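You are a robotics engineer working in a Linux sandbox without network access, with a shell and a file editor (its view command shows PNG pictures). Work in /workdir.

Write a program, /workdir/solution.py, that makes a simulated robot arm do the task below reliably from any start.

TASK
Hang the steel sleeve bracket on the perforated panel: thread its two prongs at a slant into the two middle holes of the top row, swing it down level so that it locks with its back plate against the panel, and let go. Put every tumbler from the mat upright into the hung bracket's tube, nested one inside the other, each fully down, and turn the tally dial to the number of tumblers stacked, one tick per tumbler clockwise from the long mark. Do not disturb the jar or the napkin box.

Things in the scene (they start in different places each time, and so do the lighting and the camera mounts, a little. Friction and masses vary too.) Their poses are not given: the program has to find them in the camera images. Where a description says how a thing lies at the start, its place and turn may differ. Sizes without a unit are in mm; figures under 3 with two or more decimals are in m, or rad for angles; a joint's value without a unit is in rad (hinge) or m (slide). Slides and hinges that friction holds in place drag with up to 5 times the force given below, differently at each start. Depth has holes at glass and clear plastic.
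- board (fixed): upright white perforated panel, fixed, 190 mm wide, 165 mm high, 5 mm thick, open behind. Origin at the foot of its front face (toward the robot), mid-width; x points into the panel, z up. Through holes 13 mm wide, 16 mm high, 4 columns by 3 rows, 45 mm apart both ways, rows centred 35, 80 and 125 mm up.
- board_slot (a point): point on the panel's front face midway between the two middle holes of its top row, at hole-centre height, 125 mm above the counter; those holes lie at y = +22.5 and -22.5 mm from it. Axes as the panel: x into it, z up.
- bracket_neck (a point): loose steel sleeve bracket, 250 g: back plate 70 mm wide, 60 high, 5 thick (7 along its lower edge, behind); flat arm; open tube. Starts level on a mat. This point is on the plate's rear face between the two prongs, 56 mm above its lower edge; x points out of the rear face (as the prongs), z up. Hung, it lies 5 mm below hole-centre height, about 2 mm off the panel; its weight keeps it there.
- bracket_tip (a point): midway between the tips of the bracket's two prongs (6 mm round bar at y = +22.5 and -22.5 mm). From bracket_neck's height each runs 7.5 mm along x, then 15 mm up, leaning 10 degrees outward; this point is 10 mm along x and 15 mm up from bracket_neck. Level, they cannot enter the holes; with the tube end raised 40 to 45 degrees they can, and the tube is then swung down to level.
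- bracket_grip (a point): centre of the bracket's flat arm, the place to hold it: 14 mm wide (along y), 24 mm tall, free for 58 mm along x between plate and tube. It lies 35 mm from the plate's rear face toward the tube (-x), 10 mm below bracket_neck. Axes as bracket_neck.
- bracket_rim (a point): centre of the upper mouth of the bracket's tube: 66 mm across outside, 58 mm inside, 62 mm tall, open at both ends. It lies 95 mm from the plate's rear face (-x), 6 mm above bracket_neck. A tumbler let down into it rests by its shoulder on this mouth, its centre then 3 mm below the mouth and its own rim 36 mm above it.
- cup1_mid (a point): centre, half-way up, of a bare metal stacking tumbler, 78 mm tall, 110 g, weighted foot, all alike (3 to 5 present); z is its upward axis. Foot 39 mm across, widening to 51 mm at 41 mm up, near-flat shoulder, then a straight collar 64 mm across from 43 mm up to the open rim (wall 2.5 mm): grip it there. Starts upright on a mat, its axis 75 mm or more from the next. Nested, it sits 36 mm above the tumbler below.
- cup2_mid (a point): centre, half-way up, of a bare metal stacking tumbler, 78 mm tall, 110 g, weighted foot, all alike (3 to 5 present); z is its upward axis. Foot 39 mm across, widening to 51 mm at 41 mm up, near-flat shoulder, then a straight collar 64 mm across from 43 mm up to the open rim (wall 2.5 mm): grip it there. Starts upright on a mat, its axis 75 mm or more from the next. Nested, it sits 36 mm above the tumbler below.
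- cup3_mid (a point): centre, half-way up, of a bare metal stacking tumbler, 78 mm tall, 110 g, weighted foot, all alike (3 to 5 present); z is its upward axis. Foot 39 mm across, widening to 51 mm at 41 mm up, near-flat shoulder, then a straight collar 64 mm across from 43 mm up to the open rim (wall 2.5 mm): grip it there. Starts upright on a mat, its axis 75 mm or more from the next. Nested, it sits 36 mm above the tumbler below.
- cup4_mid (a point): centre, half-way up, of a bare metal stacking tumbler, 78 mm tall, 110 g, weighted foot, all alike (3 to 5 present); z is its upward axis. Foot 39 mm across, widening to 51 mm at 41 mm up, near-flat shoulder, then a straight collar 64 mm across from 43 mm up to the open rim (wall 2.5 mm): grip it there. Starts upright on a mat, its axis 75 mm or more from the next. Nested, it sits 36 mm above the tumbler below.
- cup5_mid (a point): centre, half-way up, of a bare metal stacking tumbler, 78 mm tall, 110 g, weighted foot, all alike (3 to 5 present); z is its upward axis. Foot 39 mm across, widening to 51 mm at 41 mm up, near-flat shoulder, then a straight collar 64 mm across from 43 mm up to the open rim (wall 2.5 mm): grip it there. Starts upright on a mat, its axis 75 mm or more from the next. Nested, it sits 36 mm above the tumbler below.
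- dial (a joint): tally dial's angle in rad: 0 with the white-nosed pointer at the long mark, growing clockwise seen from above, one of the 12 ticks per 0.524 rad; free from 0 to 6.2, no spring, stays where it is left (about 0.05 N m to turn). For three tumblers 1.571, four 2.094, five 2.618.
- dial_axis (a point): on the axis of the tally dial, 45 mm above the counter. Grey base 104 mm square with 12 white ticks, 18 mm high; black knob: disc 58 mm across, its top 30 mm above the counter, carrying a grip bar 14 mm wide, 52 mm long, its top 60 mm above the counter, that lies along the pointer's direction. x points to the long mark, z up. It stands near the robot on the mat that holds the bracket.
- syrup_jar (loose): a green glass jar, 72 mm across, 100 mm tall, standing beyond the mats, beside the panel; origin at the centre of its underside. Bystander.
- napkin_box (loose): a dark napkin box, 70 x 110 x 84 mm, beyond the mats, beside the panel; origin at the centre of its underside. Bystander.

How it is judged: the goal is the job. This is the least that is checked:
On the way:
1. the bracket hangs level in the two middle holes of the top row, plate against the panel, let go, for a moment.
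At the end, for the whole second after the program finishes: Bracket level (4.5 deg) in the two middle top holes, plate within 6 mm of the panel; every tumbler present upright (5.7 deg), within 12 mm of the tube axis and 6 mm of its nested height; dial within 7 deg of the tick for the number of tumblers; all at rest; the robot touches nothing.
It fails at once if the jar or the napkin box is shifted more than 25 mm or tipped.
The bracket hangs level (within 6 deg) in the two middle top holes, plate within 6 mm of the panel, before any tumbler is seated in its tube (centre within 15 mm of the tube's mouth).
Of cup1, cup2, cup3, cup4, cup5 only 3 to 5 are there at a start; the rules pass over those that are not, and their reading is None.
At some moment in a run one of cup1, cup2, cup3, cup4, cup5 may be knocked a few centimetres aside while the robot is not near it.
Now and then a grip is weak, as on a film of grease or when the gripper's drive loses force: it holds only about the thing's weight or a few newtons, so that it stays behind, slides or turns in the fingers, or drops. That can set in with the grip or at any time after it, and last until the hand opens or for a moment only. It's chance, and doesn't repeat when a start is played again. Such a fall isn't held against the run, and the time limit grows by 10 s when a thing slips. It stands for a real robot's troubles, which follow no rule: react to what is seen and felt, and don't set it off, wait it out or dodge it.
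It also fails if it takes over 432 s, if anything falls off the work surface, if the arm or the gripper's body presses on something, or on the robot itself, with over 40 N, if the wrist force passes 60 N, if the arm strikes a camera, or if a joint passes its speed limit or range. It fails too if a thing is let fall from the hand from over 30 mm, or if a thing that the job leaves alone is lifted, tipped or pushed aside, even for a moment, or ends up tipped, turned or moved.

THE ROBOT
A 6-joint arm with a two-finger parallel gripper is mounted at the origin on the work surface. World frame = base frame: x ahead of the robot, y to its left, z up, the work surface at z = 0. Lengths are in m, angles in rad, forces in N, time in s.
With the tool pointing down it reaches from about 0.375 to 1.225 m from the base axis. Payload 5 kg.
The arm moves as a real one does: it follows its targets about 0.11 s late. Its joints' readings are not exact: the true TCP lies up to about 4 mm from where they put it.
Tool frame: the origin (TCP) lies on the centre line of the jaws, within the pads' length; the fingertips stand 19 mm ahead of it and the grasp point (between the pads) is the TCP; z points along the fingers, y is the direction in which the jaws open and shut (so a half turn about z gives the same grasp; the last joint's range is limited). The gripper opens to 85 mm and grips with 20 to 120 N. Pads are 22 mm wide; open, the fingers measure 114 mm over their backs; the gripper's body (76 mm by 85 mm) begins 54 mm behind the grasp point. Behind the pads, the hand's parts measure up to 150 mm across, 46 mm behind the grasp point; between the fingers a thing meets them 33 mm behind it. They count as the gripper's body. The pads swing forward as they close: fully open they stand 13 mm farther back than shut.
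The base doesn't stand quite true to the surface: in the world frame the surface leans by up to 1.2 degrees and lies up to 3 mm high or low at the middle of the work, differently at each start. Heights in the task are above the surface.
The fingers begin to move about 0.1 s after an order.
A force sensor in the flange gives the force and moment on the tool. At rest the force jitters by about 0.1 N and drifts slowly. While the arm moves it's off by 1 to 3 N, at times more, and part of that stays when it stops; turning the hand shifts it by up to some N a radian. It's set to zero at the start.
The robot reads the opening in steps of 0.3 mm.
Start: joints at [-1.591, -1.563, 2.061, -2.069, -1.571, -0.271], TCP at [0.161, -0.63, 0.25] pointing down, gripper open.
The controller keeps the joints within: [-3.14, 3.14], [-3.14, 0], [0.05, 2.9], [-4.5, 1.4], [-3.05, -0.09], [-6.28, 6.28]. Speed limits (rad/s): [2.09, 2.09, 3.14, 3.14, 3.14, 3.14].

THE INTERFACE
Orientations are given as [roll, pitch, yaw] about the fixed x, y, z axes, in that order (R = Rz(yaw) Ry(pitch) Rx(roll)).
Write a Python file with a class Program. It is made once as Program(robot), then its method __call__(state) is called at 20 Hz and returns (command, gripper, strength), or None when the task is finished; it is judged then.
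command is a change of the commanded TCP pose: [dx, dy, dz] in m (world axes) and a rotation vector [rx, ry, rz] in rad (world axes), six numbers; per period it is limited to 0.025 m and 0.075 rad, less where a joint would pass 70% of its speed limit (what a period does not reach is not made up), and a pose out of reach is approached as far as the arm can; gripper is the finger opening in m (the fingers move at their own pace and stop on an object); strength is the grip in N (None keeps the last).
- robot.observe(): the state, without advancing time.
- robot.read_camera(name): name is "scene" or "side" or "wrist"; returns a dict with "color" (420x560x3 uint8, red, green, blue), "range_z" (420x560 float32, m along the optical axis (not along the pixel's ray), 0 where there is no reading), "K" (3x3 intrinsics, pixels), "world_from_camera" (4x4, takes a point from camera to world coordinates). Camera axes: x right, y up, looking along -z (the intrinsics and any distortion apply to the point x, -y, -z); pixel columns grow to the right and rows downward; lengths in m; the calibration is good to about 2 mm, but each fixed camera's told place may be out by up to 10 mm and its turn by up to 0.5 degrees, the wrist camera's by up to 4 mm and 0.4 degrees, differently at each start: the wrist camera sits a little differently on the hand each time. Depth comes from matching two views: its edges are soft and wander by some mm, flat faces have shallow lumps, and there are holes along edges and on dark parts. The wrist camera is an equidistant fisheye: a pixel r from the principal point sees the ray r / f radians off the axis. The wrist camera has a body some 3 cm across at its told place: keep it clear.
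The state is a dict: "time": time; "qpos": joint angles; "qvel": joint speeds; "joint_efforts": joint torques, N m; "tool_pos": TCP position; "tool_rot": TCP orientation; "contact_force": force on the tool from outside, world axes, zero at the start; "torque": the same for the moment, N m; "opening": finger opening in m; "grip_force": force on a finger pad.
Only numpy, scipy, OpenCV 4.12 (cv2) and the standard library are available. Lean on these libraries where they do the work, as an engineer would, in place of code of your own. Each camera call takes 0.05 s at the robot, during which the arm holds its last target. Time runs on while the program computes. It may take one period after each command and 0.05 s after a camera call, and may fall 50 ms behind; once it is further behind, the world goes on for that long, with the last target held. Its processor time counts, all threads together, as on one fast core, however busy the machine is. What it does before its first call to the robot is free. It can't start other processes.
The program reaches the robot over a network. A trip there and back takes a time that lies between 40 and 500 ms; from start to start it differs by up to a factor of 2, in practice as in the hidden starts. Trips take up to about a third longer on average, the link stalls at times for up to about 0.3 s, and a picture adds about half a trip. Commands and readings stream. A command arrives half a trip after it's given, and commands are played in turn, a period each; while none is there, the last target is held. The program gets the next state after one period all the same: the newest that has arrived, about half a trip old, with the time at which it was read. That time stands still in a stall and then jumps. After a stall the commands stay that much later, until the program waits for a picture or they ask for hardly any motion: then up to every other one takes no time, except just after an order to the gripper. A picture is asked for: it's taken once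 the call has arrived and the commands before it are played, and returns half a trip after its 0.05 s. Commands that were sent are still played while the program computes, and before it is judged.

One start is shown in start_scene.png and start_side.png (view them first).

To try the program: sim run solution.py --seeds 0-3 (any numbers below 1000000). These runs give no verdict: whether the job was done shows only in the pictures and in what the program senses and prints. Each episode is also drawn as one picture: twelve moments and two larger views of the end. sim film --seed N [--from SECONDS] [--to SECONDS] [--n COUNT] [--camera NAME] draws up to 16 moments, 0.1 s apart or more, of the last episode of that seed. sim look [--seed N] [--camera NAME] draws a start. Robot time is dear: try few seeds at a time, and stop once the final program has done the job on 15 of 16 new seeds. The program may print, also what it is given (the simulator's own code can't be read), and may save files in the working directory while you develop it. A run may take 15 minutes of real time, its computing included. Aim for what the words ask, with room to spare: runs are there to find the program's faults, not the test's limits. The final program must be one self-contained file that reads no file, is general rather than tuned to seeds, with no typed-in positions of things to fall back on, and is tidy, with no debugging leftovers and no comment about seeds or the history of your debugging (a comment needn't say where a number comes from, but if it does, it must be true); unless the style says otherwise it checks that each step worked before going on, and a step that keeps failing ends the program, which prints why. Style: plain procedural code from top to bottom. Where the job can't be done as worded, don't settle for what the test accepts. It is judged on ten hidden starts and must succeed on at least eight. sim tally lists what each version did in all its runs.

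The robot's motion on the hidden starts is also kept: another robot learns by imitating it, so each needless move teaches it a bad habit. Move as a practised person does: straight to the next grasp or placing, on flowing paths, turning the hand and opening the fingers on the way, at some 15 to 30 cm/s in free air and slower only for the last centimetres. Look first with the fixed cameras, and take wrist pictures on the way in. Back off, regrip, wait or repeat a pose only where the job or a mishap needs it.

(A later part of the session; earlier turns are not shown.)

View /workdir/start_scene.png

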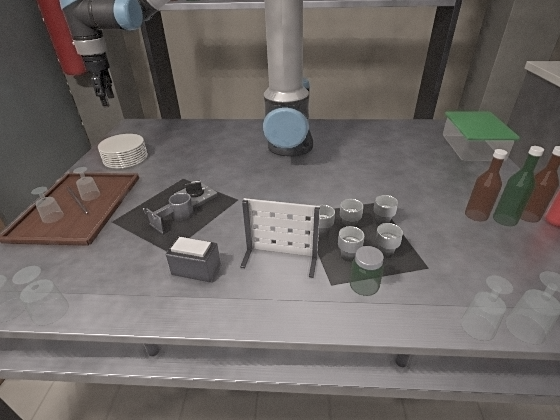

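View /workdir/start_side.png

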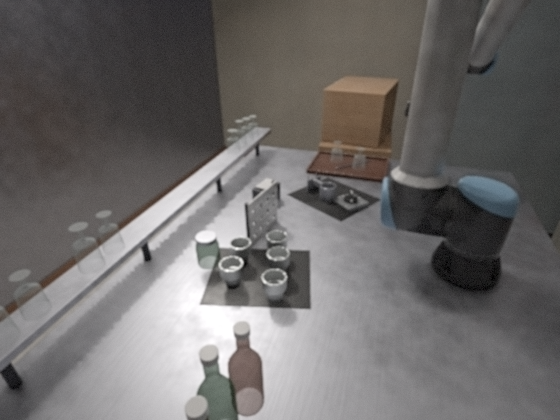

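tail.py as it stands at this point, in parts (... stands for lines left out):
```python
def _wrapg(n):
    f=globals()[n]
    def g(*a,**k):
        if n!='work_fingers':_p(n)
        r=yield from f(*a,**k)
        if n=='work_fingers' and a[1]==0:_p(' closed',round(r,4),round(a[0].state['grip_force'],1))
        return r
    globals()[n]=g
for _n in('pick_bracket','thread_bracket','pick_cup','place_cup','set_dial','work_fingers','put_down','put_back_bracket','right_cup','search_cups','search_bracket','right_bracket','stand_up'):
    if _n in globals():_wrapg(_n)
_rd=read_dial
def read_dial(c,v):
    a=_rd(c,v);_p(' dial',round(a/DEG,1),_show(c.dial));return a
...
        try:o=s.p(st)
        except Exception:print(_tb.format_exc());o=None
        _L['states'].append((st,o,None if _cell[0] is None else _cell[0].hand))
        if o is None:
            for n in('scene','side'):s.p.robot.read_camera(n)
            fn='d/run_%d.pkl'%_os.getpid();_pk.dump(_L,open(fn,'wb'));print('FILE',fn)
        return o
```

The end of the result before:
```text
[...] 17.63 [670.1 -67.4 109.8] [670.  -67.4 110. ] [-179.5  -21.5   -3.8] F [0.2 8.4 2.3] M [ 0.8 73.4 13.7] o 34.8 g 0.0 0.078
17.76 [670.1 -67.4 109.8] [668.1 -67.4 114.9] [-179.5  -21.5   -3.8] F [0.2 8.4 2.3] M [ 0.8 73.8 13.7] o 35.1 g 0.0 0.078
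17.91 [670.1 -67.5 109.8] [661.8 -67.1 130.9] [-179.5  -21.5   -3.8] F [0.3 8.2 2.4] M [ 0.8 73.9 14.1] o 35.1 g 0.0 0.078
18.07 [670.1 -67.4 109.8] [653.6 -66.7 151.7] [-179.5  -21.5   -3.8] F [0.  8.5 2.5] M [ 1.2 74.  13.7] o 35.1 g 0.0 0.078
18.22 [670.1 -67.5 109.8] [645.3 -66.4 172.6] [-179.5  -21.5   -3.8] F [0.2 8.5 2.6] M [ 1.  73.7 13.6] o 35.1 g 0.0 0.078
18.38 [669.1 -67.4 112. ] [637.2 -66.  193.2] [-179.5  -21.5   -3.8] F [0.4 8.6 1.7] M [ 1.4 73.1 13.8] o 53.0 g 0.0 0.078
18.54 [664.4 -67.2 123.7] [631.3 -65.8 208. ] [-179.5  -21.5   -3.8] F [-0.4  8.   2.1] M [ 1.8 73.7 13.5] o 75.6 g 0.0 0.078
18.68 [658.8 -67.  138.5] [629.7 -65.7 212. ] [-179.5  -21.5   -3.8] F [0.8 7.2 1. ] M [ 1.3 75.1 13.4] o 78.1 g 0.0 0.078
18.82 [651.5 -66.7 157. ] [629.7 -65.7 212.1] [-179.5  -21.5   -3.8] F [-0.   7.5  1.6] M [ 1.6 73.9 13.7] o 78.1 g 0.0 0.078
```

```bash
cd /workdir; cat > t.py <<'E'
from solution import *
import pickle
np.set_printoptions(suppress=True,linewidth=200,precision=3)
def mk(d):
    st=d['st'];return SimpleNamespace(robot=SimpleNamespace(read_camera=lambda n:d[n]),state=st,hand=pose(st["tool_pos"],*st["tool_rot"]),depth_scale=1.,stack=[],opening=.085,strength=1)
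def gap(w,t):
    az=np.arctan2(w[1],w[0])-np.arcsin(.174/norm(w));l=np.array([-np.sin(az),np.cos(az)]);j=w-0.12*np.array([np.cos(az),np.sin(az)])
    return round(min(segment(t[None],w*1e3,j*1e3)[0],segment(t[None],(j+.05*l)*1e3,(j-.19*l)*1e3)[0])*1e3)
for s in range(16):
    d=pickle.load(open(f'd/s{s}.pkl','rb'));c=mk(d);survey(c);t=(c.panel@MOUTH)[:2,3]
    print(s,len(c.cups),'dial',gap(c.dial[:2,3],t),'cups',[(round(norm(x[:2,3]-t)*1e3),gap(x[:2,3],t)) for x in c.cups])
E
python3 t.py; sim film --seed 0 --from 14.5 --to 18 --n 6 --camera side
```

```text
0 3 dial 336 cups [(227, 110), (254, 171), (190, 174)]
1 4 dial 305 cups [(195, 195), (260, 209), (327, 239), (150, 90)]
2 5 dial 133 cups [(305, 175), (226, 96), (243, 127), (159, 66), (339, 213)]
3 4 dial 216 cups [(314, 189), (251, 156), (341, 230), (439, 318)]
4 3 dial 236 cups [(283, 283), (183, 183), (275, 193)]
5 3 dial 303 cups [(263, 201), (263, 159), (423, 310)]
6 3 dial 171 cups [(261, 140), (166, 76), (340, 214)]
7 3 dial 217 cups [(361, 237), (408, 290), (304, 202)]
8 5 dial 199 cups [(402, 275), (249, 152), (301, 178), (433, 311), (333, 222)]
9 4 dial 323 cups [(320, 192), (149, 134), (184, 184), (240, 100)]
10 4 dial 195 cups [(363, 249), (272, 158), (188, 102), (237, 191)]
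11 4 dial 181 cups [(375, 200), (360, 264), (452, 284), (527, 323)]
12 3 dial 254 cups [(139, 139), (180, 65), (276, 83)]
13 4 dial 310 cups [(414, 312), (313, 220), (406, 242), (353, 353)]
14 3 dial 248 cups [(135, 135), (252, 235), (223, 109)]
15 4 dial 133 cups [(293, 75), (278, 67), (361, 145), (384, 160)]
picture: /workdir/pics/part_0_0.png
```

```bash
cd /workdir; python3 - <<'E'
s=open('solution.py').read()
def sub(a,b,new):
    global s
    i=s.index(a);j=s.index(b,i);s=s[:i]+new+s[j:]
def rep(a,b):
    global s
    assert a in s,a
    s=s.replace(a,b)
rep('''    return np.vstack([side, side * [1, -1, 1], body, camera, wrist])

''','''    return np.vstack([side, side * [1, -1, 1], body, camera, wrist])


def wrist_joints(hand):
    """Centres of the arm's second and first wrist joints, and the first one's axis."""
    second = hand[:3, 3] - 0.27 * hand[:3, 2]
    azimuth = np.arctan2(second[1], second[0]) - np.arcsin(min(0.174 / norm(second[:2]), 1))
    axis = np.array([-np.sin(azimuth), np.cos(azimuth), 0])
    link = np.cross(axis, hand[:3, 2])
    return second, second + 0.12 * link / norm(link), axis


def arm_points(hand):
    """Underside of the wrist joints and of the forearm's end, in the world."""
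    second, first, axis = wrist_joints(hand)
    centres = np.array([second, (second + first) / 2] + [first - side * axis for side in (0, 0.08, 0.16)])
    return (centres[:, None] + circle(45, -55, count=8) * MM).reshape(-1, 3)


def reachable(hand):
    """Whether the wrist stays clear of the arm's own base and shoulder."""
    _, first, axis = wrist_joints(hand)
    outward = np.cross(first, axis)[2]
    return outward > 0.1 and np.hypot(outward, first[2] - 0.18) > 0.2

''')
rep("points, close = apply(T, body), tops[norm(tops[:, :2] - T[:2, 3], axis=1) < 0.2]",
"points = np.vstack([apply(T, body), arm_points(T)])\n        close = tops[(norm(tops[:, :2] - T[:2, 3], axis=1) < 0.2) | (tops[:, 2] > 0.14)]")
sub('def glide(','def obstacles(','''def glide(cell, way, stop=None):
    """Flow through (pose, speed) waypoints with rounded corners. False if `stop` ended it."""
    poses = [cell.hand] + [T for T, _ in way]
    steps = [step_between(A, B) for A, B in zip(poses, poses[1:])]
    times = np.cumsum([0] + [max(norm(step[:3]) / speed, norm(step[3:]) / TURN_RATE, 1e-4)
                             for step, (_, speed) in zip(steps, way)])
    rows = []
    for at in np.interp(np.arange(0, times[-1] + PERIOD, PERIOD), times, np.arange(len(times))):
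        leg = min(int(at), len(steps) - 1)
        rows.append(stepped(poses[leg], steps[leg] * (at - leg))[:3])
    window = np.hanning(11)[1:-1]
    rows = ndimage.convolve1d(np.pad(rows, ((4, 4), (0, 0), (0, 0)), "edge"), window / window.sum(),
                              axis=0, mode="nearest")
    for row in rows[1:]:
        u, _, vt = np.linalg.svd(row[:, :3])
        target = np.eye(4)
        target[:3, :3], target[:3, 3] = u @ vt, row[:, 3]
        step = step_between(cell.hand, target)
        yield from send(cell, step)
        if stop and stop():
            if norm(step[:3]) > 1.1 * NEAR * PERIOD:
                for share in (0.7, 0.4, 0.15):
                    yield from send(cell, step * share)
            return False
    return True


def pushed(cell, limit):
    """A test for `glide`: has the force on the hand changed by more than `limit` since now?"""
    start = np.array(cell.state["contact_force"])
    return lambda: norm(cell.state["contact_force"] - start) > limit


def holds(cell, width):
    return abs(cell.state["opening"] - width) < 0.006


def grips_firmly(cell):
    return cell.state["grip_force"] > 0.4 * cell.strength


''')
sub('def work_fingers(','# ---------------------------------------------------------------- bracket','''def lift_and_route(cell, goal, load):
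    """Waypoints that take a grasped thing straight off its support and on to the goal."""
    lifted = raised(cell.hand, 0.035)
    return [(lifted, NEAR)] + route(cell, lifted, goal, load)


def open_fingers(cell, opening):
    cell.opening = opening
    yield from hold(cell, 5)


def close_fingers(cell, strength):
    """Close the fingers and wait until the readings show that they have come to stand."""
    cell.opening, cell.strength = 0.0, strength
    history = [cell.state]
    while cell.state["time"] < history[0]["time"] + 3:
        yield from hold(cell, 1)
        history.append(cell.state)
        openings = [state["opening"] for state in history]
        earlier = [state["opening"] for state in history if state["time"] <= cell.state["time"] - 0.09]
        if earlier and openings[-1] < max(openings) - 0.004 and abs(openings[-1] - earlier[-1]) < 0.0005:
            return


def grasp(cell, way, width, strength):
    """Follow `way` down to a thing and close on it, once more if the grip feels weak.

    If the thing is not held in the end, the hand reopens and backs out the way it came.
    """
    start, opening = cell.hand, cell.opening
    if (yield from glide(cell, way, pushed(cell, 15))):
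        for _ in range(2):
            yield from close_fingers(cell, strength)
            found = holds(cell, width)
            if found and grips_firmly(cell):
                return True
            yield from open_fingers(cell, opening)
            yield from hold(cell, 5)
            if not found:
                break
    above = [(T, NEAR) for T, _ in way[::-1] if T[2, 3] > cell.hand[2, 3]]
    yield from glide(cell, above + [(start, NEAR)])
    return False


''')
sub('def pick_bracket(','# ---------------------------------------------------------------- dial','''def pick_bracket(cell):
    """Grasp the bracket where it stands; False if that failed."""
    cell.opening = BRACKET_OPENING
    yield from glide(cell, route(cell, cell.hand, backed(cell.bracket @ BRACKET_GRASP, 0.14)))
    view = yield from look(cell)
    score, rough = find_bracket(apply(inv(view.counter), view.points))
    if score < 0.9:
        search_bracket(cell)
        return False
    cell.bracket = fit_model(view, BRACKET, view.counter @ rough, (0.01, 0.01, 0.002), (0.003, 0.003, 0.2)).pose
    hand = cell.bracket @ BRACKET_GRASP
    way = [(backed(hand, 0.07), FAST), (backed(hand, 0.015), NEAR), (hand, 1.5 * SLOW)]
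    if norm(step_between(view.hand, backed(hand, 0.14))[:2]) > 0.03:
        way[:1] = route(cell, cell.hand, backed(hand, 0.07))
    return (yield from grasp(cell, way, ARM_WIDTH, BRACKET_STRENGTH))


def search_bracket(cell):
    """Find a bracket that got away, with the fixed cameras."""
    _, points, counter = fixed_points(cell)
    score, bracket = find_bracket(points)
    if score < 0.9:
        raise Failure("the bracket fell and does not stand level on the counter")
    cell.bracket = counter @ bracket


def see_held_bracket(view):
    """Pose of the bracket in the hand, which it may have turned or slid in, or None."""
    x, y, z = apply(inv(view.hand), view.points).T
    view.points = view.points[(z > -0.05) & ((abs(x) > 0.022) | (z > -0.026) & (abs(x) > 0.014) | (z > 0.022))]
    fits = []
    for droop in np.arange(0, 91, 15) * DEG:
        guess = view.hand @ pose(pitch=droop) @ inv(BRACKET_GRASP)
        fits.append(fit_model(view, BRACKET, guess, (0.008, 0.001, 0.008), (0.005, 0.15, 0.005)))
        if fits[0].support > 3000:
            break
    fit = max(fits, key=lambda fit: fit.support)
    return inv(view.hand) @ fit.pose if fit.support > 1200 else None


def put_back_bracket(cell, held, place):
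    """Stand a badly held bracket on the counter again, so that it can be grasped afresh."""
    hand = raised(place, 0.001) @ inv(held)
    load = np.vstack([apply(held, BRACKET_BOTTOM), apply(inv(BRACKET_GRASP), BRACKET_BOTTOM)])
    yield from glide(cell, route(cell, cell.hand, raised(hand, 0.07), load))
    yield from glide(cell, [(raised(hand, 0.02), 2 * SLOW), (hand, SLOW / 2)], pushed(cell, 12))
    yield from open_fingers(cell, BRACKET_OPENING)
    yield from glide(cell, [(backed(cell.hand, 0.06), NEAR)])


def thread_bracket(cell, held):
    """Thread the prongs and swing the bracket level. False if it met the panel and was backed out."""
    start = cell.hand
    stages = [neck_pose(cell, *stage) @ inv(held) for stage in THREAD + SWING]
    way = [(stages[0], NEAR)] + [(T, 0.02) for T in stages[1:]]
    forces, was_tilted = [], False

    def blocked():
        nonlocal was_tilted
        forces.append(np.array(cell.state["contact_force"]))
        was_tilted = was_tilted or tilt(cell.hand, stages[0]) < DEG
        return norm(forces[-1] - forces[max(0, len(forces) - 10)]) > 12 or not holds(cell, ARM_WIDTH)

    if (yield from glide(cell, way, blocked)) or not holds(cell, ARM_WIDTH):
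        return True
    reached = np.argmin([norm(step_between(cell.hand, T) * [1, 1, 1, 0.03, 0.03, 0.03]) for T in stages])
    way_out = [(T, 0.03) for T in stages[:reached][::-1]] if was_tilted else []
    yield from glide(cell, way_out + [(start, NEAR)])
    return False


def bring_bracket_to_panel(cell):
    """Carry the grasped bracket to the panel and hook it in.

    False if it got away or was put back instead; `cell.bracket` then says where it is.
    """
    place, held, cell.bracket = cell.bracket, inv(BRACKET_GRASP), None
    way = lift_and_route(cell, neck_pose(cell, 0, -60, 25) @ inv(held), apply(held, BRACKET_BOTTOM))
    yield from glide(cell, way, lambda: not holds(cell, ARM_WIDTH))
    for _ in range(3):
        if not holds(cell, ARM_WIDTH):
            break
        view = yield from look(cell)
        see_panel(cell, view)
        seen = see_held_bracket(view)
        held = held if seen is None else seen
        slip = held @ BRACKET_GRASP
        if seen is None or not grips_firmly(cell) or tilt(slip, np.eye(4)) > 8 * DEG or norm(slip[:3, 3]) > 0.01:
            break
        if (yield from thread_bracket(cell, held)):
            return True
    if holds(cell, ARM_WIDTH):
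        yield from put_back_bracket(cell, held, place)
        cell.bracket = place
    else:
        yield from open_fingers(cell, BRACKET_OPENING)
        search_bracket(cell)
    return False


def release_bracket(cell):
    """Let go, draw back, and check that the bracket hangs level against the panel."""
    yield from open_fingers(cell, 0.035)
    clear = backed(cell.hand, 0.11)
    yield from glide(cell, [(clear, NEAR)], lambda: widen_when_clear(cell, clear))
    view = yield from look(cell)
    see_panel(cell, view)
    fit = fit_model(view, BRACKET, cell.panel @ HUNG, 0.005, 0.05)
    cell.bracket, off = fit.pose, inv(cell.panel @ HUNG) @ fit.pose
    return (fit.support > 1500 and (abs(off[:3, 3]) < [0.003, 0.005, 0.003]).all()
            and tilt(off, np.eye(4)) < 3 * DEG)


def hang_bracket(cell):
    for _ in range(TRIES):
        if (yield from pick_bracket(cell)) and (yield from bring_bracket_to_panel(cell)):
            if (yield from release_bracket(cell)):
                return
            search_bracket(cell)
    raise Failure("the bracket could not be hung")


# ---------------------------------------------------------------- tumblers

def see_cups(cell, view):
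    """Bring the list of tumblers on the counter up to date; return the upright ones in view."""
    seen = []
    for rough in find_rims(apply(inv(view.counter), view.points)):
        fit = fit_model(view, CUP, view.counter @ rough, (0.01, 0.01, 0.001), 1e-3, (0.005, 0.003), ())
        if fit.support > 500:
            seen.append(fit.pose)

    def may_be_there(cup):
        pixels, depth = project(view, apply(cup, CUP_TOP - [0, 0, 0.015]))
        bare = in_frame(view, pixels) & (sample(view.nearest, pixels) > depth + 0.03)
        return bare.mean() < 0.4 and all(norm(cup[:2, 3] - other[:2, 3]) > 0.05 for other in seen)

    cell.cups = seen + [cup for cup in cell.cups if may_be_there(cup)]
    low = apply(inv(view.counter), cell.fixtures)[:, 2] < 0.09
    cell.fixtures = np.vstack([cell.fixtures[~low],
                               away_from(cell.fixtures[low], [cup[:3, 3] for cup in seen], 0.055)])
    return seen


def lumps(points, known, gap):
    """Groups of points, in the counter's frame, of tumbler size and `gap` away from known things."""
    points = away_from(highest(points[(points[:, 2] > 0.03) & (points[:, 2] < 0.125)], 0.008, 2), known, gap)
    labels, count = ndimage.label(cv2.dilate(layer(points, 0, 1), np.ones((3, 3))))
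    cells = np.clip(np.round((points[:, :2] - MAP_CORNER) / CELL).astype(int), 0, np.array(MAP_SHAPE) - 1)
    groups = [points[labels[cells[:, 0], cells[:, 1]] == label] for label in range(1, count + 1)]
    return [group for group in groups if len(group) >= 20 and group[:, :2].std(0).min() > 0.008]


def search_cups(cell):
    """Look with the fixed cameras for tumblers that are not on the list, however they lie."""
    _, points, counter = fixed_points(cell)
    known = np.vstack([obstacles(cell), cell.dial[:3, 3], apply(cell.hand, hand_points(cell.opening))
                       if cell.hand[2, 3] < 0.16 else NO_LOAD])
    points = points[(points[:, 0] < 0.87) & (abs(points[:, 1]) < 0.56)]
    for group in lumps(points, apply(inv(counter), known), 0.025):
        cell.cups.append(counter @ pose([*group[:, :2].mean(0), CUP_HEIGHT]))


def see_stray_cup(cell, view, target):
    """Pose of a tumbler near `target` that lies on its side or stands in another, or None."""
    to_counter = inv(view.counter)
    groups = lumps(apply(to_counter, view.points), apply(to_counter, obstacles(cell, without=target)), 0.012)
    groups = [group for group in groups if norm(group[:, :2].mean(0) - (to_counter @ target)[:2, 3]) < 0.12]
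    guesses = [target]
    if groups:
        group = max(groups, key=len)
        centre = group[:, :2].mean(0)
        guesses += [view.counter @ pose([*centre, CUP_HEIGHT + NEST_STEP])]
        guesses += [view.counter @ pose([*centre, 0.031], pitch=74 * DEG, yaw=yaw) @ pose([0, 0, 0.033])
                    for yaw in np.arange(0, 360, 45) * DEG]
    fits = [fit_model(view, CUP, guess, 0.015, (0.4, 0.15, 1e-5), (0.015, 0.006), ()) for guess in guesses]
    fit = fit_model(view, CUP, max(fits, key=lambda fit: fit.support).pose, 0.005, (0.1, 0.1, 1e-5))
    return fit.pose if fit.support > 2000 else None


def hand_yaw(cell):
    """The hand's heading, counting the whole turns of the last joint."""
    joints = cell.state["qpos"][0] - cell.state["qpos"][5]
    return joints + wrap(heading(cell.hand) - joints)


def best_hand(cell, hands, tops, opening):
    """Merit and pose of the best of some hand poses: within reach, with room, turning least."""
    body, now = hand_points(opening), hand_yaw(cell)
    tops = tops[(norm(tops[:, :2] - hands[0][:2, 3], axis=1) < 0.17) | (tops[:, 2] > 0.14)]

    def merit(hand):
        room = clearance(np.vstack([apply(hand, body), arm_points(hand)]), tops)
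        barred = abs(now + wrap(heading(hand) - now)) > 4.0 or not reachable(hand)
        return min(room, 0.016) + min(room, 0.007) - 0.003 * norm(step_between(cell.hand, hand)[3:]) - barred

    return max(((merit(hand), hand) for hand in hands), key=lambda option: option[0])


def cup_grasps(cell, cup):
    """Hand poses that grip a tumbler's collar: from above its mouth, or at a slant if it lies."""
    if tilt(cup, cell.counter) < 40 * DEG:
        now = heading(inv(cup) @ cell.hand)
        return [cup @ pose(yaw=now + turn) @ CUP_GRASP for turn in np.arange(-180, 180, 10) * DEG]
    up = cup[:3, :3].T @ cell.counter[:3, 2]
    collar = cup @ pose([0, 0, -0.015], yaw=np.arctan2(up[1], up[0]))
    grasps = [[collar @ pose(pitch=slant * DEG) @ pose(roll=np.pi, yaw=yaw) for yaw in (0, np.pi)]
              for slant in (38, 48, 58)]
    body, tops = hand_points(CUP_OPENING), obstacles(cell, without=cup)
    for pair in grasps:
        if reachable(pair[0]) and any(clearance(apply(hand, body), tops) > 0.008 for hand in pair):
            return pair
    return grasps[-1]


def choose_cup(cell):
    """The tumbler to take next, and the grasp for it.

    Near ones with room round them go first, as do those that put the arm over the stack's place.
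    """
    full_stack = apply(raised(cell.bracket @ MOUTH, 5 * NEST_STEP), CUP_TOP)
    options = []
    for cup in cell.cups:
        merit, hand = best_hand(cell, cup_grasps(cell, cup), obstacles(cell, without=cup), CUP_OPENING)
        over_stack = clearance(arm_points(hand), full_stack) < MARGIN
        options.append((merit + 0.005 * over_stack - 0.04 * norm(cup[:2, 3] - cell.hand[:2, 3]), cup, hand))
    return max(options, key=lambda option: option[0])[1:]


def pick_cup(cell):
    """Grasp the next tumbler. Returns its pose in the hand, or None."""
    cell.opening = CUP_OPENING
    target, hand = choose_cup(cell)
    yield from glide(cell, route(cell, cell.hand, backed(hand, 0.10)))
    view = yield from look(cell)
    view.points = view.points[apply(inv(view.hand), view.points)[:, 2] > 0.02]
    near = [cup for cup in see_cups(cell, view) if norm(cup[:2, 3] - target[:2, 3]) < 0.07]
    if near and target[2, 3] < near[0][2, 3] + 0.05:
        cup = min(near, key=lambda cup: norm(cup[:2, 3] - target[:2, 3]))
    else:
        cup = see_stray_cup(cell, view, target)
        cell.cups = [other for other in cell.cups if other is not target]
        if cup is None:
            return None
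        cell.cups.append(cup)
    beside = away_from(view.points[::3], apply(cup, [[0, 0, 0], [0, 0, -0.03], [0, 0, -0.06]]), 0.038)
    tops = np.vstack([obstacles(cell, without=cup), highest(beside, 0.005, 2)])
    merit, hand = best_hand(cell, cup_grasps(cell, cup), tops, CUP_OPENING)
    if merit < -0.5:
        raise Failure("a tumbler lies out of reach")
    way = route(cell, cell.hand, backed(hand, 0.055)) + [(backed(hand, 0.015), NEAR), (hand, 1.5 * SLOW)]
    if not (yield from grasp(cell, way, CUP_WIDTH, CUP_STRENGTH)):
        return None
    cell.cups = [other for other in cell.cups if other is not cup]
    return inv(hand) @ cup


def next_seat(cell):
    """Pose of a tumbler nested on the stack."""
    mouth = cell.bracket @ MOUTH
    top = apply(inv(mouth), cell.stack[-1][:3, 3]) if cell.stack else np.zeros(3)
    return mouth @ pose(top + [*np.clip(-top[:2], -MM, MM), NEST_STEP])


def seating_hand(cell, held):
    """The hand pose that seats the held tumbler, turned about the stack no more than needed."""
    seat = next_seat(cell)
    least = Rotation.align_vectors([[0, 0, 1]], [(inv(seat) @ cell.hand @ held)[:3, 2]])[0].as_matrix()
    now = heading(least @ (inv(seat) @ cell.hand @ held)[:3, :3])
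    hands = [seat @ pose(yaw=now + turn) @ inv(held) for turn in np.arange(-180, 180, 15) * DEG]
    return best_hand(cell, hands, apply(cell.panel, PANEL_TOP), CUP_OPENING)[1]


def see_held_cup(view, held):
    """Pose of the tumbler in the hand, which it may have turned or slid in, or None."""
    _, y, z = apply(inv(view.hand), view.points).T
    view.points = view.points[(z > -0.04) & (z < 0.07) & (abs(y) < 0.029)]
    fits = []
    for slide, turn in [(0, 0), (0.012, 0), (0.024, 0)] + [(s, t) for t in (-0.35, 0.35) for s in (0, 0.015)]:
        guess = view.hand @ pose(pitch=turn) @ held @ pose([0, 0, -slide])
        fits.append(fit_model(view, CUP, guess, 0.008, (0.1, 0.1, 1e-5)))
        if fits[0].support > 0.7 * len(view.points):
            break
    fit = max(fits, key=lambda fit: fit.support)
    return inv(view.hand) @ fit.pose if fit.support > 3000 else None


def check_seat(cell, view):
    """See whether one more tumbler sits in the stack. One that sits askew is listed for regrasping."""
    seat = next_seat(cell)
    view.points = view.points[(apply(inv(view.hand), view.points)[:, 2] > 0.015)
                              & (apply(inv(seat), view.points)[:, 2] > -0.08)]
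    above_stack = apply(inv(seat), view.points)
    above_stack = above_stack[(norm(above_stack[:, :2], axis=1) < 0.045) & (above_stack[:, 2] > -0.026)]
    if len(above_stack) < 300:
        return False
    fit = fit_model(view, CUP, seat, 0.005, (0.03, 0.03, 1e-5))
    off = inv(seat) @ fit.pose
    proud = np.percentile(above_stack[:, 2], 98)
    if fit.support > 2000 and max(abs(off[2, 3]), proud) < 0.005 and tilt(off, np.eye(4)) < 4 * DEG:
        cell.stack.append(fit.pose)
        return True
    guess = seat @ pose([0, 0, proud - 0.005])
    cell.cups.append(fit_model(view, CUP, guess, 0.015, (0.3, 0.3, 1e-5), (0.015, 0.008, 0.003)).pose)
    return False


def place_cup(cell, held):
    """Carry the grasped tumbler to the stack and nest it. False if it did not get there."""
    start, up = cell.hand @ held, cell.bracket[:3, 2]

    def over(hand, height):
        return pose(up * height) @ hand

    def lost_on_the_way():
        far = norm(cell.state["tool_pos"][:2] - hover[:2, 3]) > 0.1
        return far and not holds(cell, CUP_WIDTH)

    hover = over(seating_hand(cell, held), 0.066)
    if not (yield from glide(cell, lift_and_route(cell, hover, apply(held, CUP_BOTTOM)), lost_on_the_way)):
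        yield from open_fingers(cell, CUP_OPENING)
        search_cups(cell)
        return False
    for _ in range(3):
        held = see_held_cup((yield from look(cell)), held)
        if held is None:
            break
        hand = seating_hand(cell, held)
        way = [(over(hand, 0.056), NEAR), (over(hand, 0.02), 0.1), (over(hand, 0.001), SLOW)]
        if (yield from glide(cell, way, pushed(cell, 12))):
            break
        yield from glide(cell, [(over(hand, 0.066), NEAR)])
    else:
        raise Failure("a tumbler does not go into the stack")
    if held is None and holds(cell, CUP_WIDTH) and grips_firmly(cell):
        raise Failure("a tumbler is held in a way that cannot be made out")
    yield from open_fingers(cell, CUP_OPENING)
    if held is not None:
        yield from glide(cell, [(backed(cell.hand, 0.065), NEAR)])
    listed = len(cell.cups)
    if check_seat(cell, (yield from look(cell))):
        return True
    if len(cell.cups) == listed:
        search_cups(cell)
    return False


def stack_cups(cell):
    mishaps = 0
    while cell.cups:
        held = yield from pick_cup(cell)
        if held is None or not (yield from place_cup(cell, held)):
            mishaps += 1
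            if mishaps > 2 * TRIES:
                raise Failure("tumblers keep failing to reach the stack")
        if not cell.cups:
            search_cups(cell)


''')
rep('''    clear = backed(cell.hand, 0.11)
    yield from glide(cell, [(clear, NEAR)], lambda: widen_when_clear(cell, clear))
''','''    cell.opening = CUP_OPENING
    yield from glide(cell, [(backed(cell.hand, 0.11), NEAR)])
''')
rep("    start, up = cell.hand @ held, cell.bracket[:3, 2]\n\n","")
rep("pose(up * height)","pose(cell.bracket[:3, 2] * height)")
rep("TICK = np.pi / 6","TICK = np.pi / 6\nARM_WIDTH, CUP_WIDTH, BAR_WIDTH = 0.014, 0.064, 0.014")
rep("way, 0.014, DIAL","way, BAR_WIDTH, DIAL")
rep("yield from work_fingers(cell, DIAL_OPENING)","yield from open_fingers(cell, DIAL_OPENING)")
open('solution.py','w').write(s)
t=open('tail.py').read()
t=t.replace("if n!='work_fingers':_p(n)","if n!='close_fingers':_p(n)").replace("if n=='work_fingers' and a[1]==0:_p(' closed',round(r,4),","if n=='close_fingers':_p(' closed',round(a[0].state['opening'],4),").replace("'work_fingers','put_down'","'close_fingers'").replace("'search_cups','search_bracket',","")
t=t.replace("_rd=read_dial","""def _wrapf(n):
    f=globals()[n]
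    def g(*a,**k):
        r=f(*a,**k);_p(n,'cups',[_show(c) for c in a[0].cups] if n!='see_stray_cup' else None if r is None else _show(r));return r
    globals()[n]=g
for _n in('search_cups','search_bracket','see_stray_cup'):_wrapf(_n)
_rd=read_dial""")
t=t.replace("        if o is None:\n","""        if o is None:
            S=[(x['time'],x['grip_force'],x['opening'],c) for x,c,_ in _L['states'] if c is not None]
            run=0;out=[]
            for i,(t,g,w,c) in enumerate(S):
                run=run+1 if c[1]==0 and i>0 and S[i-1][1]>0 and 0<g<12 else 0
                if run==4:out.append(round(t,1))
            print('weak at',out)
""")
open('tail.py','w').write(t)
E
./go.sh 0-3
```

```text
seed 0: ran (75.03 s, 1.82 s of it while the program computed)
  peaks (forces smoothed over 0.04 s; joint_speed as a share of its limit): {'wrist_N': 28.63, 'joint_speed': 0.43}
  printed:
       0.0  fit 2 PADS [-1.5  1.2 -1.1  0.   0.  -0. ] 1667 1.0029
       0.0 pick_bracket
       6.7  fit 3 BRACKET [ 0.2 -2.3 -1.3 -0.  -0.  -1.2] 2683 1.0
      10.1  closed 0.0133 50.4
      12.3  guarded True maxF 8.3
      12.4  fit 4 PANEL [-0.8  1.6 -1.   0.5 -0.1  1.4] 30129 1.0127
      12.4  fit 4 BRACKET [ 1.7 -0.1 -2.  -0.  -0.1  0.2] 4018 1.0
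      12.4 thread_bracket
      17.1  guarded True maxF 19.8
      18.6  fit 5 PANEL [-0.9  6.9  0.5  0.1  0.1  0. ] 8628 0.9965
      18.6  fit 5 BRACKET [ 0.  -3.3  0.3 -0.5 -0.2  0.2] 3846 1.0
      18.6 pick_cup
      23.4  closed 0.0642 31.4
      23.4 place_cup
      24.9  guarded True maxF 10.8
      24.9  fit 7 CUP [ 0.7 -0.1 -0.5  0.3  0.4  0. ] 14816 1.0
      28.3  fit 8 CUP [-0.2  0.4  0.2  0.2  0.1  0. ] 7441 1.0
      28.3 pick_cup
      33.1  closed 0.062 33.7
      33.1 place_cup
      34.6  guarded True maxF 7.4
      34.7  fit 10 CUP [ 0.5 -0.  -0.6  0.2  0.2  0. ] 14758 1.0
      38.1  fit 11 CUP [-0.3  0.4 -0.2  0.4 -0.1 -0. ] 7398 1.0
      38.1 pick_cup
      42.9  closed 0.0639 32.7
      42.9 place_cup
      44.7  guarded True maxF 8.7
      44.8  fit 13 CUP [ 0.7  0.  -0.6  0.1  0.3  0. ] 14788 1.0
      48.1  fit 14 CUP [-0.6  0.4 -0.6  0.2 -0.3 -0. ] 7369 1.0
      48.1 pick_cup
      53.2  closed 0.0642 31.4
      53.2 place_cup
      55.3  guarded True maxF 11.1
      55.4  fit 16 CUP [ 0.7  0.  -0.9  0.1  0.5  0. ] 14762 1.0
      58.6  fit 17 CUP [-0.8  0.5 -0.6  0.2 -0.3 -0. ] 7306 1.0
      58.6 search_cups cups []
      58.6 set_dial
      63.4  dial 284.5 [301.3 376.8   7.1   1.    0.5 -10.3]
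      66.3  guarded True maxF 14.1
      67.3  closed 0.0133 43.7
      70.3  guarded True maxF 24.2
      71.6  dial 120.5 [301.3 376.8   7.1   1.    0.5 -10.3]
    Done: bracket hung, 4 tumblers stacked, dial set.
    weak at []
seed 1: ran (92.26 s, 2.6 s of it while the program computed)
  peaks (forces smoothed over 0.04 s; joint_speed as a share of its limit): {'wrist_N': 9.85, 'joint_speed': 0.45}
  printed:
       0.0  fit 2 PADS [-1.2 -2.8 -0.2  0.   0.  -0. ] 1638 0.9991
       0.0 pick_bracket
       6.8  fit 3 BRACKET [-0.9 -1.  -0.7 -0.  -0.1 -0. ] 3276 1.0
      10.2  closed 0.0133 50.7
      12.1  fit 4 PANEL [-2.2  3.3  3.2  0.6  0.3  0.6] 32120 1.0015
      12.1  fit 4 BRACKET [ 1.2  0.1  0.3  0.  -0.2  0.1] 3960 1.0
      12.1 thread_bracket
      13.7  guarded False maxF 4.7
      15.2  fit 5 PANEL [  4.  -12.4   4.   -0.    0.1  -0.4] 3842 0.9874
      15.2  fit 5 BRACKET [ 3.4 -3.5  1.2 -1.5 -4.1  0.9] 328 1.0
      15.2 search_bracket cups [array([ 465.3, -192. ,   75.7,   -0. ,    1. ,    0. ]), array([ 465.3, -280. ,   75.7,   -0. ,    1. ,    0. ]), array([ 477.3, -364. ,   75.5,   -0. ,    1. ,    0. ]), array([ 601.3, -216. ,   73.3,   -0. ,    1. ,    0. ])]
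      15.2 pick_bracket
      19.2  fit 8 BRACKET [ 0.9 -4.3 -1.6 -0.  -0.  -3.7] 3112 1.0
      21.6  guarded True maxF 6.4
      22.7  closed 0.0133 50.4
      23.6  fit 9 PANEL [-4.1 12.3 -3.8  0.1 -0.1  0.4] 28303 1.0118
      23.6  fit 9 BRACKET [ 1.2 -0.  -2.5 -0.  -0.1  0.1] 3767 1.0
      23.6 thread_bracket
      28.5  guarded True maxF 7.4
      30.0  fit 10 PANEL [-0.6  0.9  0.1 -0.1  0.1 -0.1] 8502 0.9993
      30.0  fit 10 BRACKET [-0.1  0.6  0.   0.4  0.2  0.1] 3736 1.0
      30.0 pick_cup
      35.1  closed 0.0642 32.5
      35.1 place_cup
      36.6  guarded True maxF 9.6
      36.7  fit 12 CUP [ 0.5  0.1 -0.9 -0.4 -0.2  0. ] 14302 1.0
      40.2  fit 13 CUP [-1.1  0.9 -0.2 -0.1 -0.6  0. ] 7521 1.0
      40.2 pick_cup
      42.4  fit 14 CUP [ 1.   0.4  1.2 -0.7 -2.6  0. ] 365 1.0
      42.4 see_stray_cup cups None
      42.4 pick_cup
      47.1  closed 0.0642 31.5
      47.1 place_cup
      48.7  guarded True maxF 10.8
      48.8  fit 16 CUP [ 0.4 -0.6 -0.9 -0.2 -0.   0. ] 14348 1.0
      52.3  fit 17 CUP [-1.1  1.  -0.4 -0.4 -0.8  0. ] 7260 1.0
      52.3 pick_cup
      57.9  closed 0.0623 2.6
      59.4  closed 0.062 33.6
      59.4 place_cup
      61.2  guarded True maxF 6.6
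      61.3  fit 19 CUP [ 0.6 -0.8 -0.6 -0.1 -0.2  0. ] 14238 1.0
      64.8  fit 20 CUP [-1.3  1.1 -0.3 -0.6 -0.7  0. ] 7215 1.0
      64.8 pick_cup
      70.3  closed 0.0642 32.3
      70.3 place_cup
      72.5  guarded True maxF 9.5
      72.6  fit 22 CUP [ 0.3 -0.4 -1.  -0.5 -0.2  0. ] 14254 1.0
      76.0  fit 23 CUP [-1.5  1.3 -0.5 -0.5 -1.   0. ] 7167 1.0
      76.0 search_cups cups []
      76.0 set_dial
      80.8  dial 249.5 [412.2 273.7   3.1  -0.3   1.2 -23.6]
      84.5  closed 0.0133 44.0
      87.0  guarded True maxF 7.9
      88.2  dial 120.0 [412.2 273.7   3.1  -0.3   1.2 -23.6]
    Done: bracket hung, 4 tumblers stacked, dial set.
    weak at []
seed 2: ran (83.13 s, 1.98 s of it while the program computed)
  peaks (forces smoothed over 0.04 s; joint_speed as a share of its limit): {'wrist_N': 9.54, 'joint_speed': 0.4}
  printed:
       0.0  fit 2 PADS [-2.6  0.3  1.2 -0.   0.   0. ] 1765 0.9988
       0.0 pick_bracket
       6.1  fit 3 BRACKET [ 2.1  3.1 -0.4 -0.  -0.   2.4] 2747 1.0
       9.3  closed 0.0133 50.9
      11.5  guarded True maxF 6.8
      11.6  fit 4 PANEL [-5.  -3.   4.5  0.1  0.3  0.6] 31702 0.9954
      11.6  fit 4 BRACKET [ 0.6 -0.5  1.2  0.  -0.  -0.1] 3931 1.0
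      11.6 thread_bracket
      17.7  fit 5 PANEL [-0.3  0.9  0.4 -0.1  0.1 -0.1] 8730 0.9999
      17.7  fit 5 BRACKET [-0.1  0.4  0.2 -0.6 -0.6  0.3] 3703 1.0
      17.7 pick_cup
      22.6  closed 0.0626 31.6
      22.6 place_cup
      24.0  guarded True maxF 8.4
      24.1  fit 7 CUP [-0.1 -0.5 -1.   0.2  0.1  0. ] 13890 1.0
      27.3  fit 8 CUP [ 0.2 -0.5  0.5  1.1  0.1  0. ] 7256 1.0
      27.3 pick_cup
      32.3  closed 0.062 33.5
      32.3 place_cup
      34.1  guarded True maxF 6.7
      34.2  fit 10 CUP [-0.  -0.4 -0.7  0.  -0.2 -0. ] 13928 1.0
      37.6  fit 11 CUP [ 0.1 -0.5 -0.4  1.2  0.3  0. ] 7188 1.0
      37.6 pick_cup
      42.6  closed 0.0642 31.5
      42.6 place_cup
      44.5  guarded True maxF 9.2
      44.5  fit 13 CUP [-0.2 -0.5 -0.9 -0.   0.  -0. ] 13976 1.0
      47.8  fit 14 CUP [ 0.3 -0.5 -0.1  1.2  0.1  0. ] 7049 1.0
      47.8 pick_cup
      52.9  closed 0.0642 32.3
      52.9 place_cup
      55.1  guarded True maxF 8.6
      55.2  fit 16 CUP [-0.2 -0.5 -1.   0.1 -0.1 -0. ] 13938 1.0
      58.3  fit 17 CUP [ 0.7 -1.  -0.6  1.6  0.8  0. ] 7047 1.0
      58.3 pick_cup
      63.6  closed 0.062 33.3
      63.6 place_cup
      65.9  guarded True maxF 7.2
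      66.0  fit 19 CUP [-0.1 -0.4 -0.8  0.  -0.1 -0. ] 13844 1.0
      69.1  fit 20 CUP [ 0.7 -1.2 -0.5  2.   0.7  0. ] 6932 1.0
      69.1 search_cups cups []
      69.1 set_dial
      72.9  dial 233.5 [451.9 291.    4.5   0.9  -0.1   9.8]
      75.9  guarded True maxF 6.6
      76.7  closed 0.0133 42.2
      79.7  dial 151.0 [451.9 291.    4.5   0.9  -0.1   9.8]
    Done: bracket hung, 5 tumblers stacked, dial set.
    weak at []
seed 3: stopped at 64.00 s: the arm or the gripper's body pressed on something with over 40 N (gripper body on cup2_c21) (64.0 s, 2.4 s of it while the program computed)
  peaks (forces smoothed over 0.04 s; joint_speed as a share of its limit): {'wrist_N': 37.02, 'joint_speed': 0.46}
  printed:
       0.0  fit 2 PADS [ 0.8 -0.1 -1.5  0.   0.   0. ] 1850 0.9992
       0.0 pick_bracket
       6.7  fit 3 BRACKET [ 1.8  3.3 -0.7 -0.  -0.   2.3] 2884 1.0
      10.1  closed 0.0133 50.7
      11.4  guarded False maxF 4.3
      11.8 search_bracket cups [array([ 618.1, -328. ,   78.3,   -0. ,   -1.3,    0. ]), array([ 506.2, -268. ,   75.8,   -0. ,   -1.3,    0. ]), array([ 486.2, -356. ,   75.4,   -0. ,   -1.3,    0. ]), array([ 466.2, -452. ,   75. ,   -0. ,   -1.3,    0. ])]
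      11.8 pick_bracket
      14.9  fit 6 BRACKET [ 0.4 -1.  -0.6 -0.  -0.  -0.2] 2794 1.0
      18.5  closed 0.0133 50.8
      20.0  guarded True maxF 6.5
      20.1  fit 7 PANEL [-4.8 -4.3 -4.2  1.   0.6  0.1] 29733 1.004
      20.1  fit 7 BRACKET [ 1.7 -0.6 -0.1  0.   0.1  0. ] 4154 1.0
      20.1 thread_bracket
      26.5  fit 8 PANEL [-0.5  1.  -0.2 -0.1  0.2 -0. ] 9476 1.0008
      26.5  fit 8 BRACKET [-0.4  0.8 -0.  -0.1 -0.1 -0.1] 3952 1.0
      26.5 pick_cup
      31.9  closed 0.0642 31.6
      31.9 place_cup
      33.7  guarded True maxF 9.6
      33.8  fit 10 CUP [ 0.4  0.2 -0.3  0.   0.6  0. ] 14712 1.0
      37.1  fit 11 CUP [-0.5  0.2 -0.3  0.4  0.2  0. ] 7527 1.0
      37.1 pick_cup
      39.9  fit 12 CUP [ 7.3  6.2  0.5  9.5 -6.8 -0.6] 311 1.0
      39.9 see_stray_cup cups None
      39.9 pick_cup
      44.6  closed 0.0626 33.3
      44.6 place_cup
      46.2  guarded True maxF 7.0
      46.3  fit 14 CUP [ 0.8  0.3 -0.1  0.3  0.5  0. ] 14736 1.0
      49.8  fit 15 CUP [-0.7  0.1 -0.4  0.4 -0.1 -0. ] 7484 1.0
      49.8 pick_cup
      55.4  closed 0.0628 32.6
      55.4 place_cup
      57.6  guarded True maxF 8.8
      57.7  fit 17 CUP [ 0.6  0.3 -0.3 -0.1  0.7 -0. ] 14596 1.0
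      61.3  fit 18 CUP [-0.9  0.2 -0.3  0.4 -0.3 -0. ] 7504 1.0
      61.3 pick_cup
seed 0 drawn, picture: /workdir/pics/film_25_0.png
seed 1 drawn, picture: /workdir/pics/film_25_1.png
seed 2 drawn, picture: /workdir/pics/film_25_2.png
seed 3 drawn, picture: /workdir/pics/film_25_3.png
4 run
```

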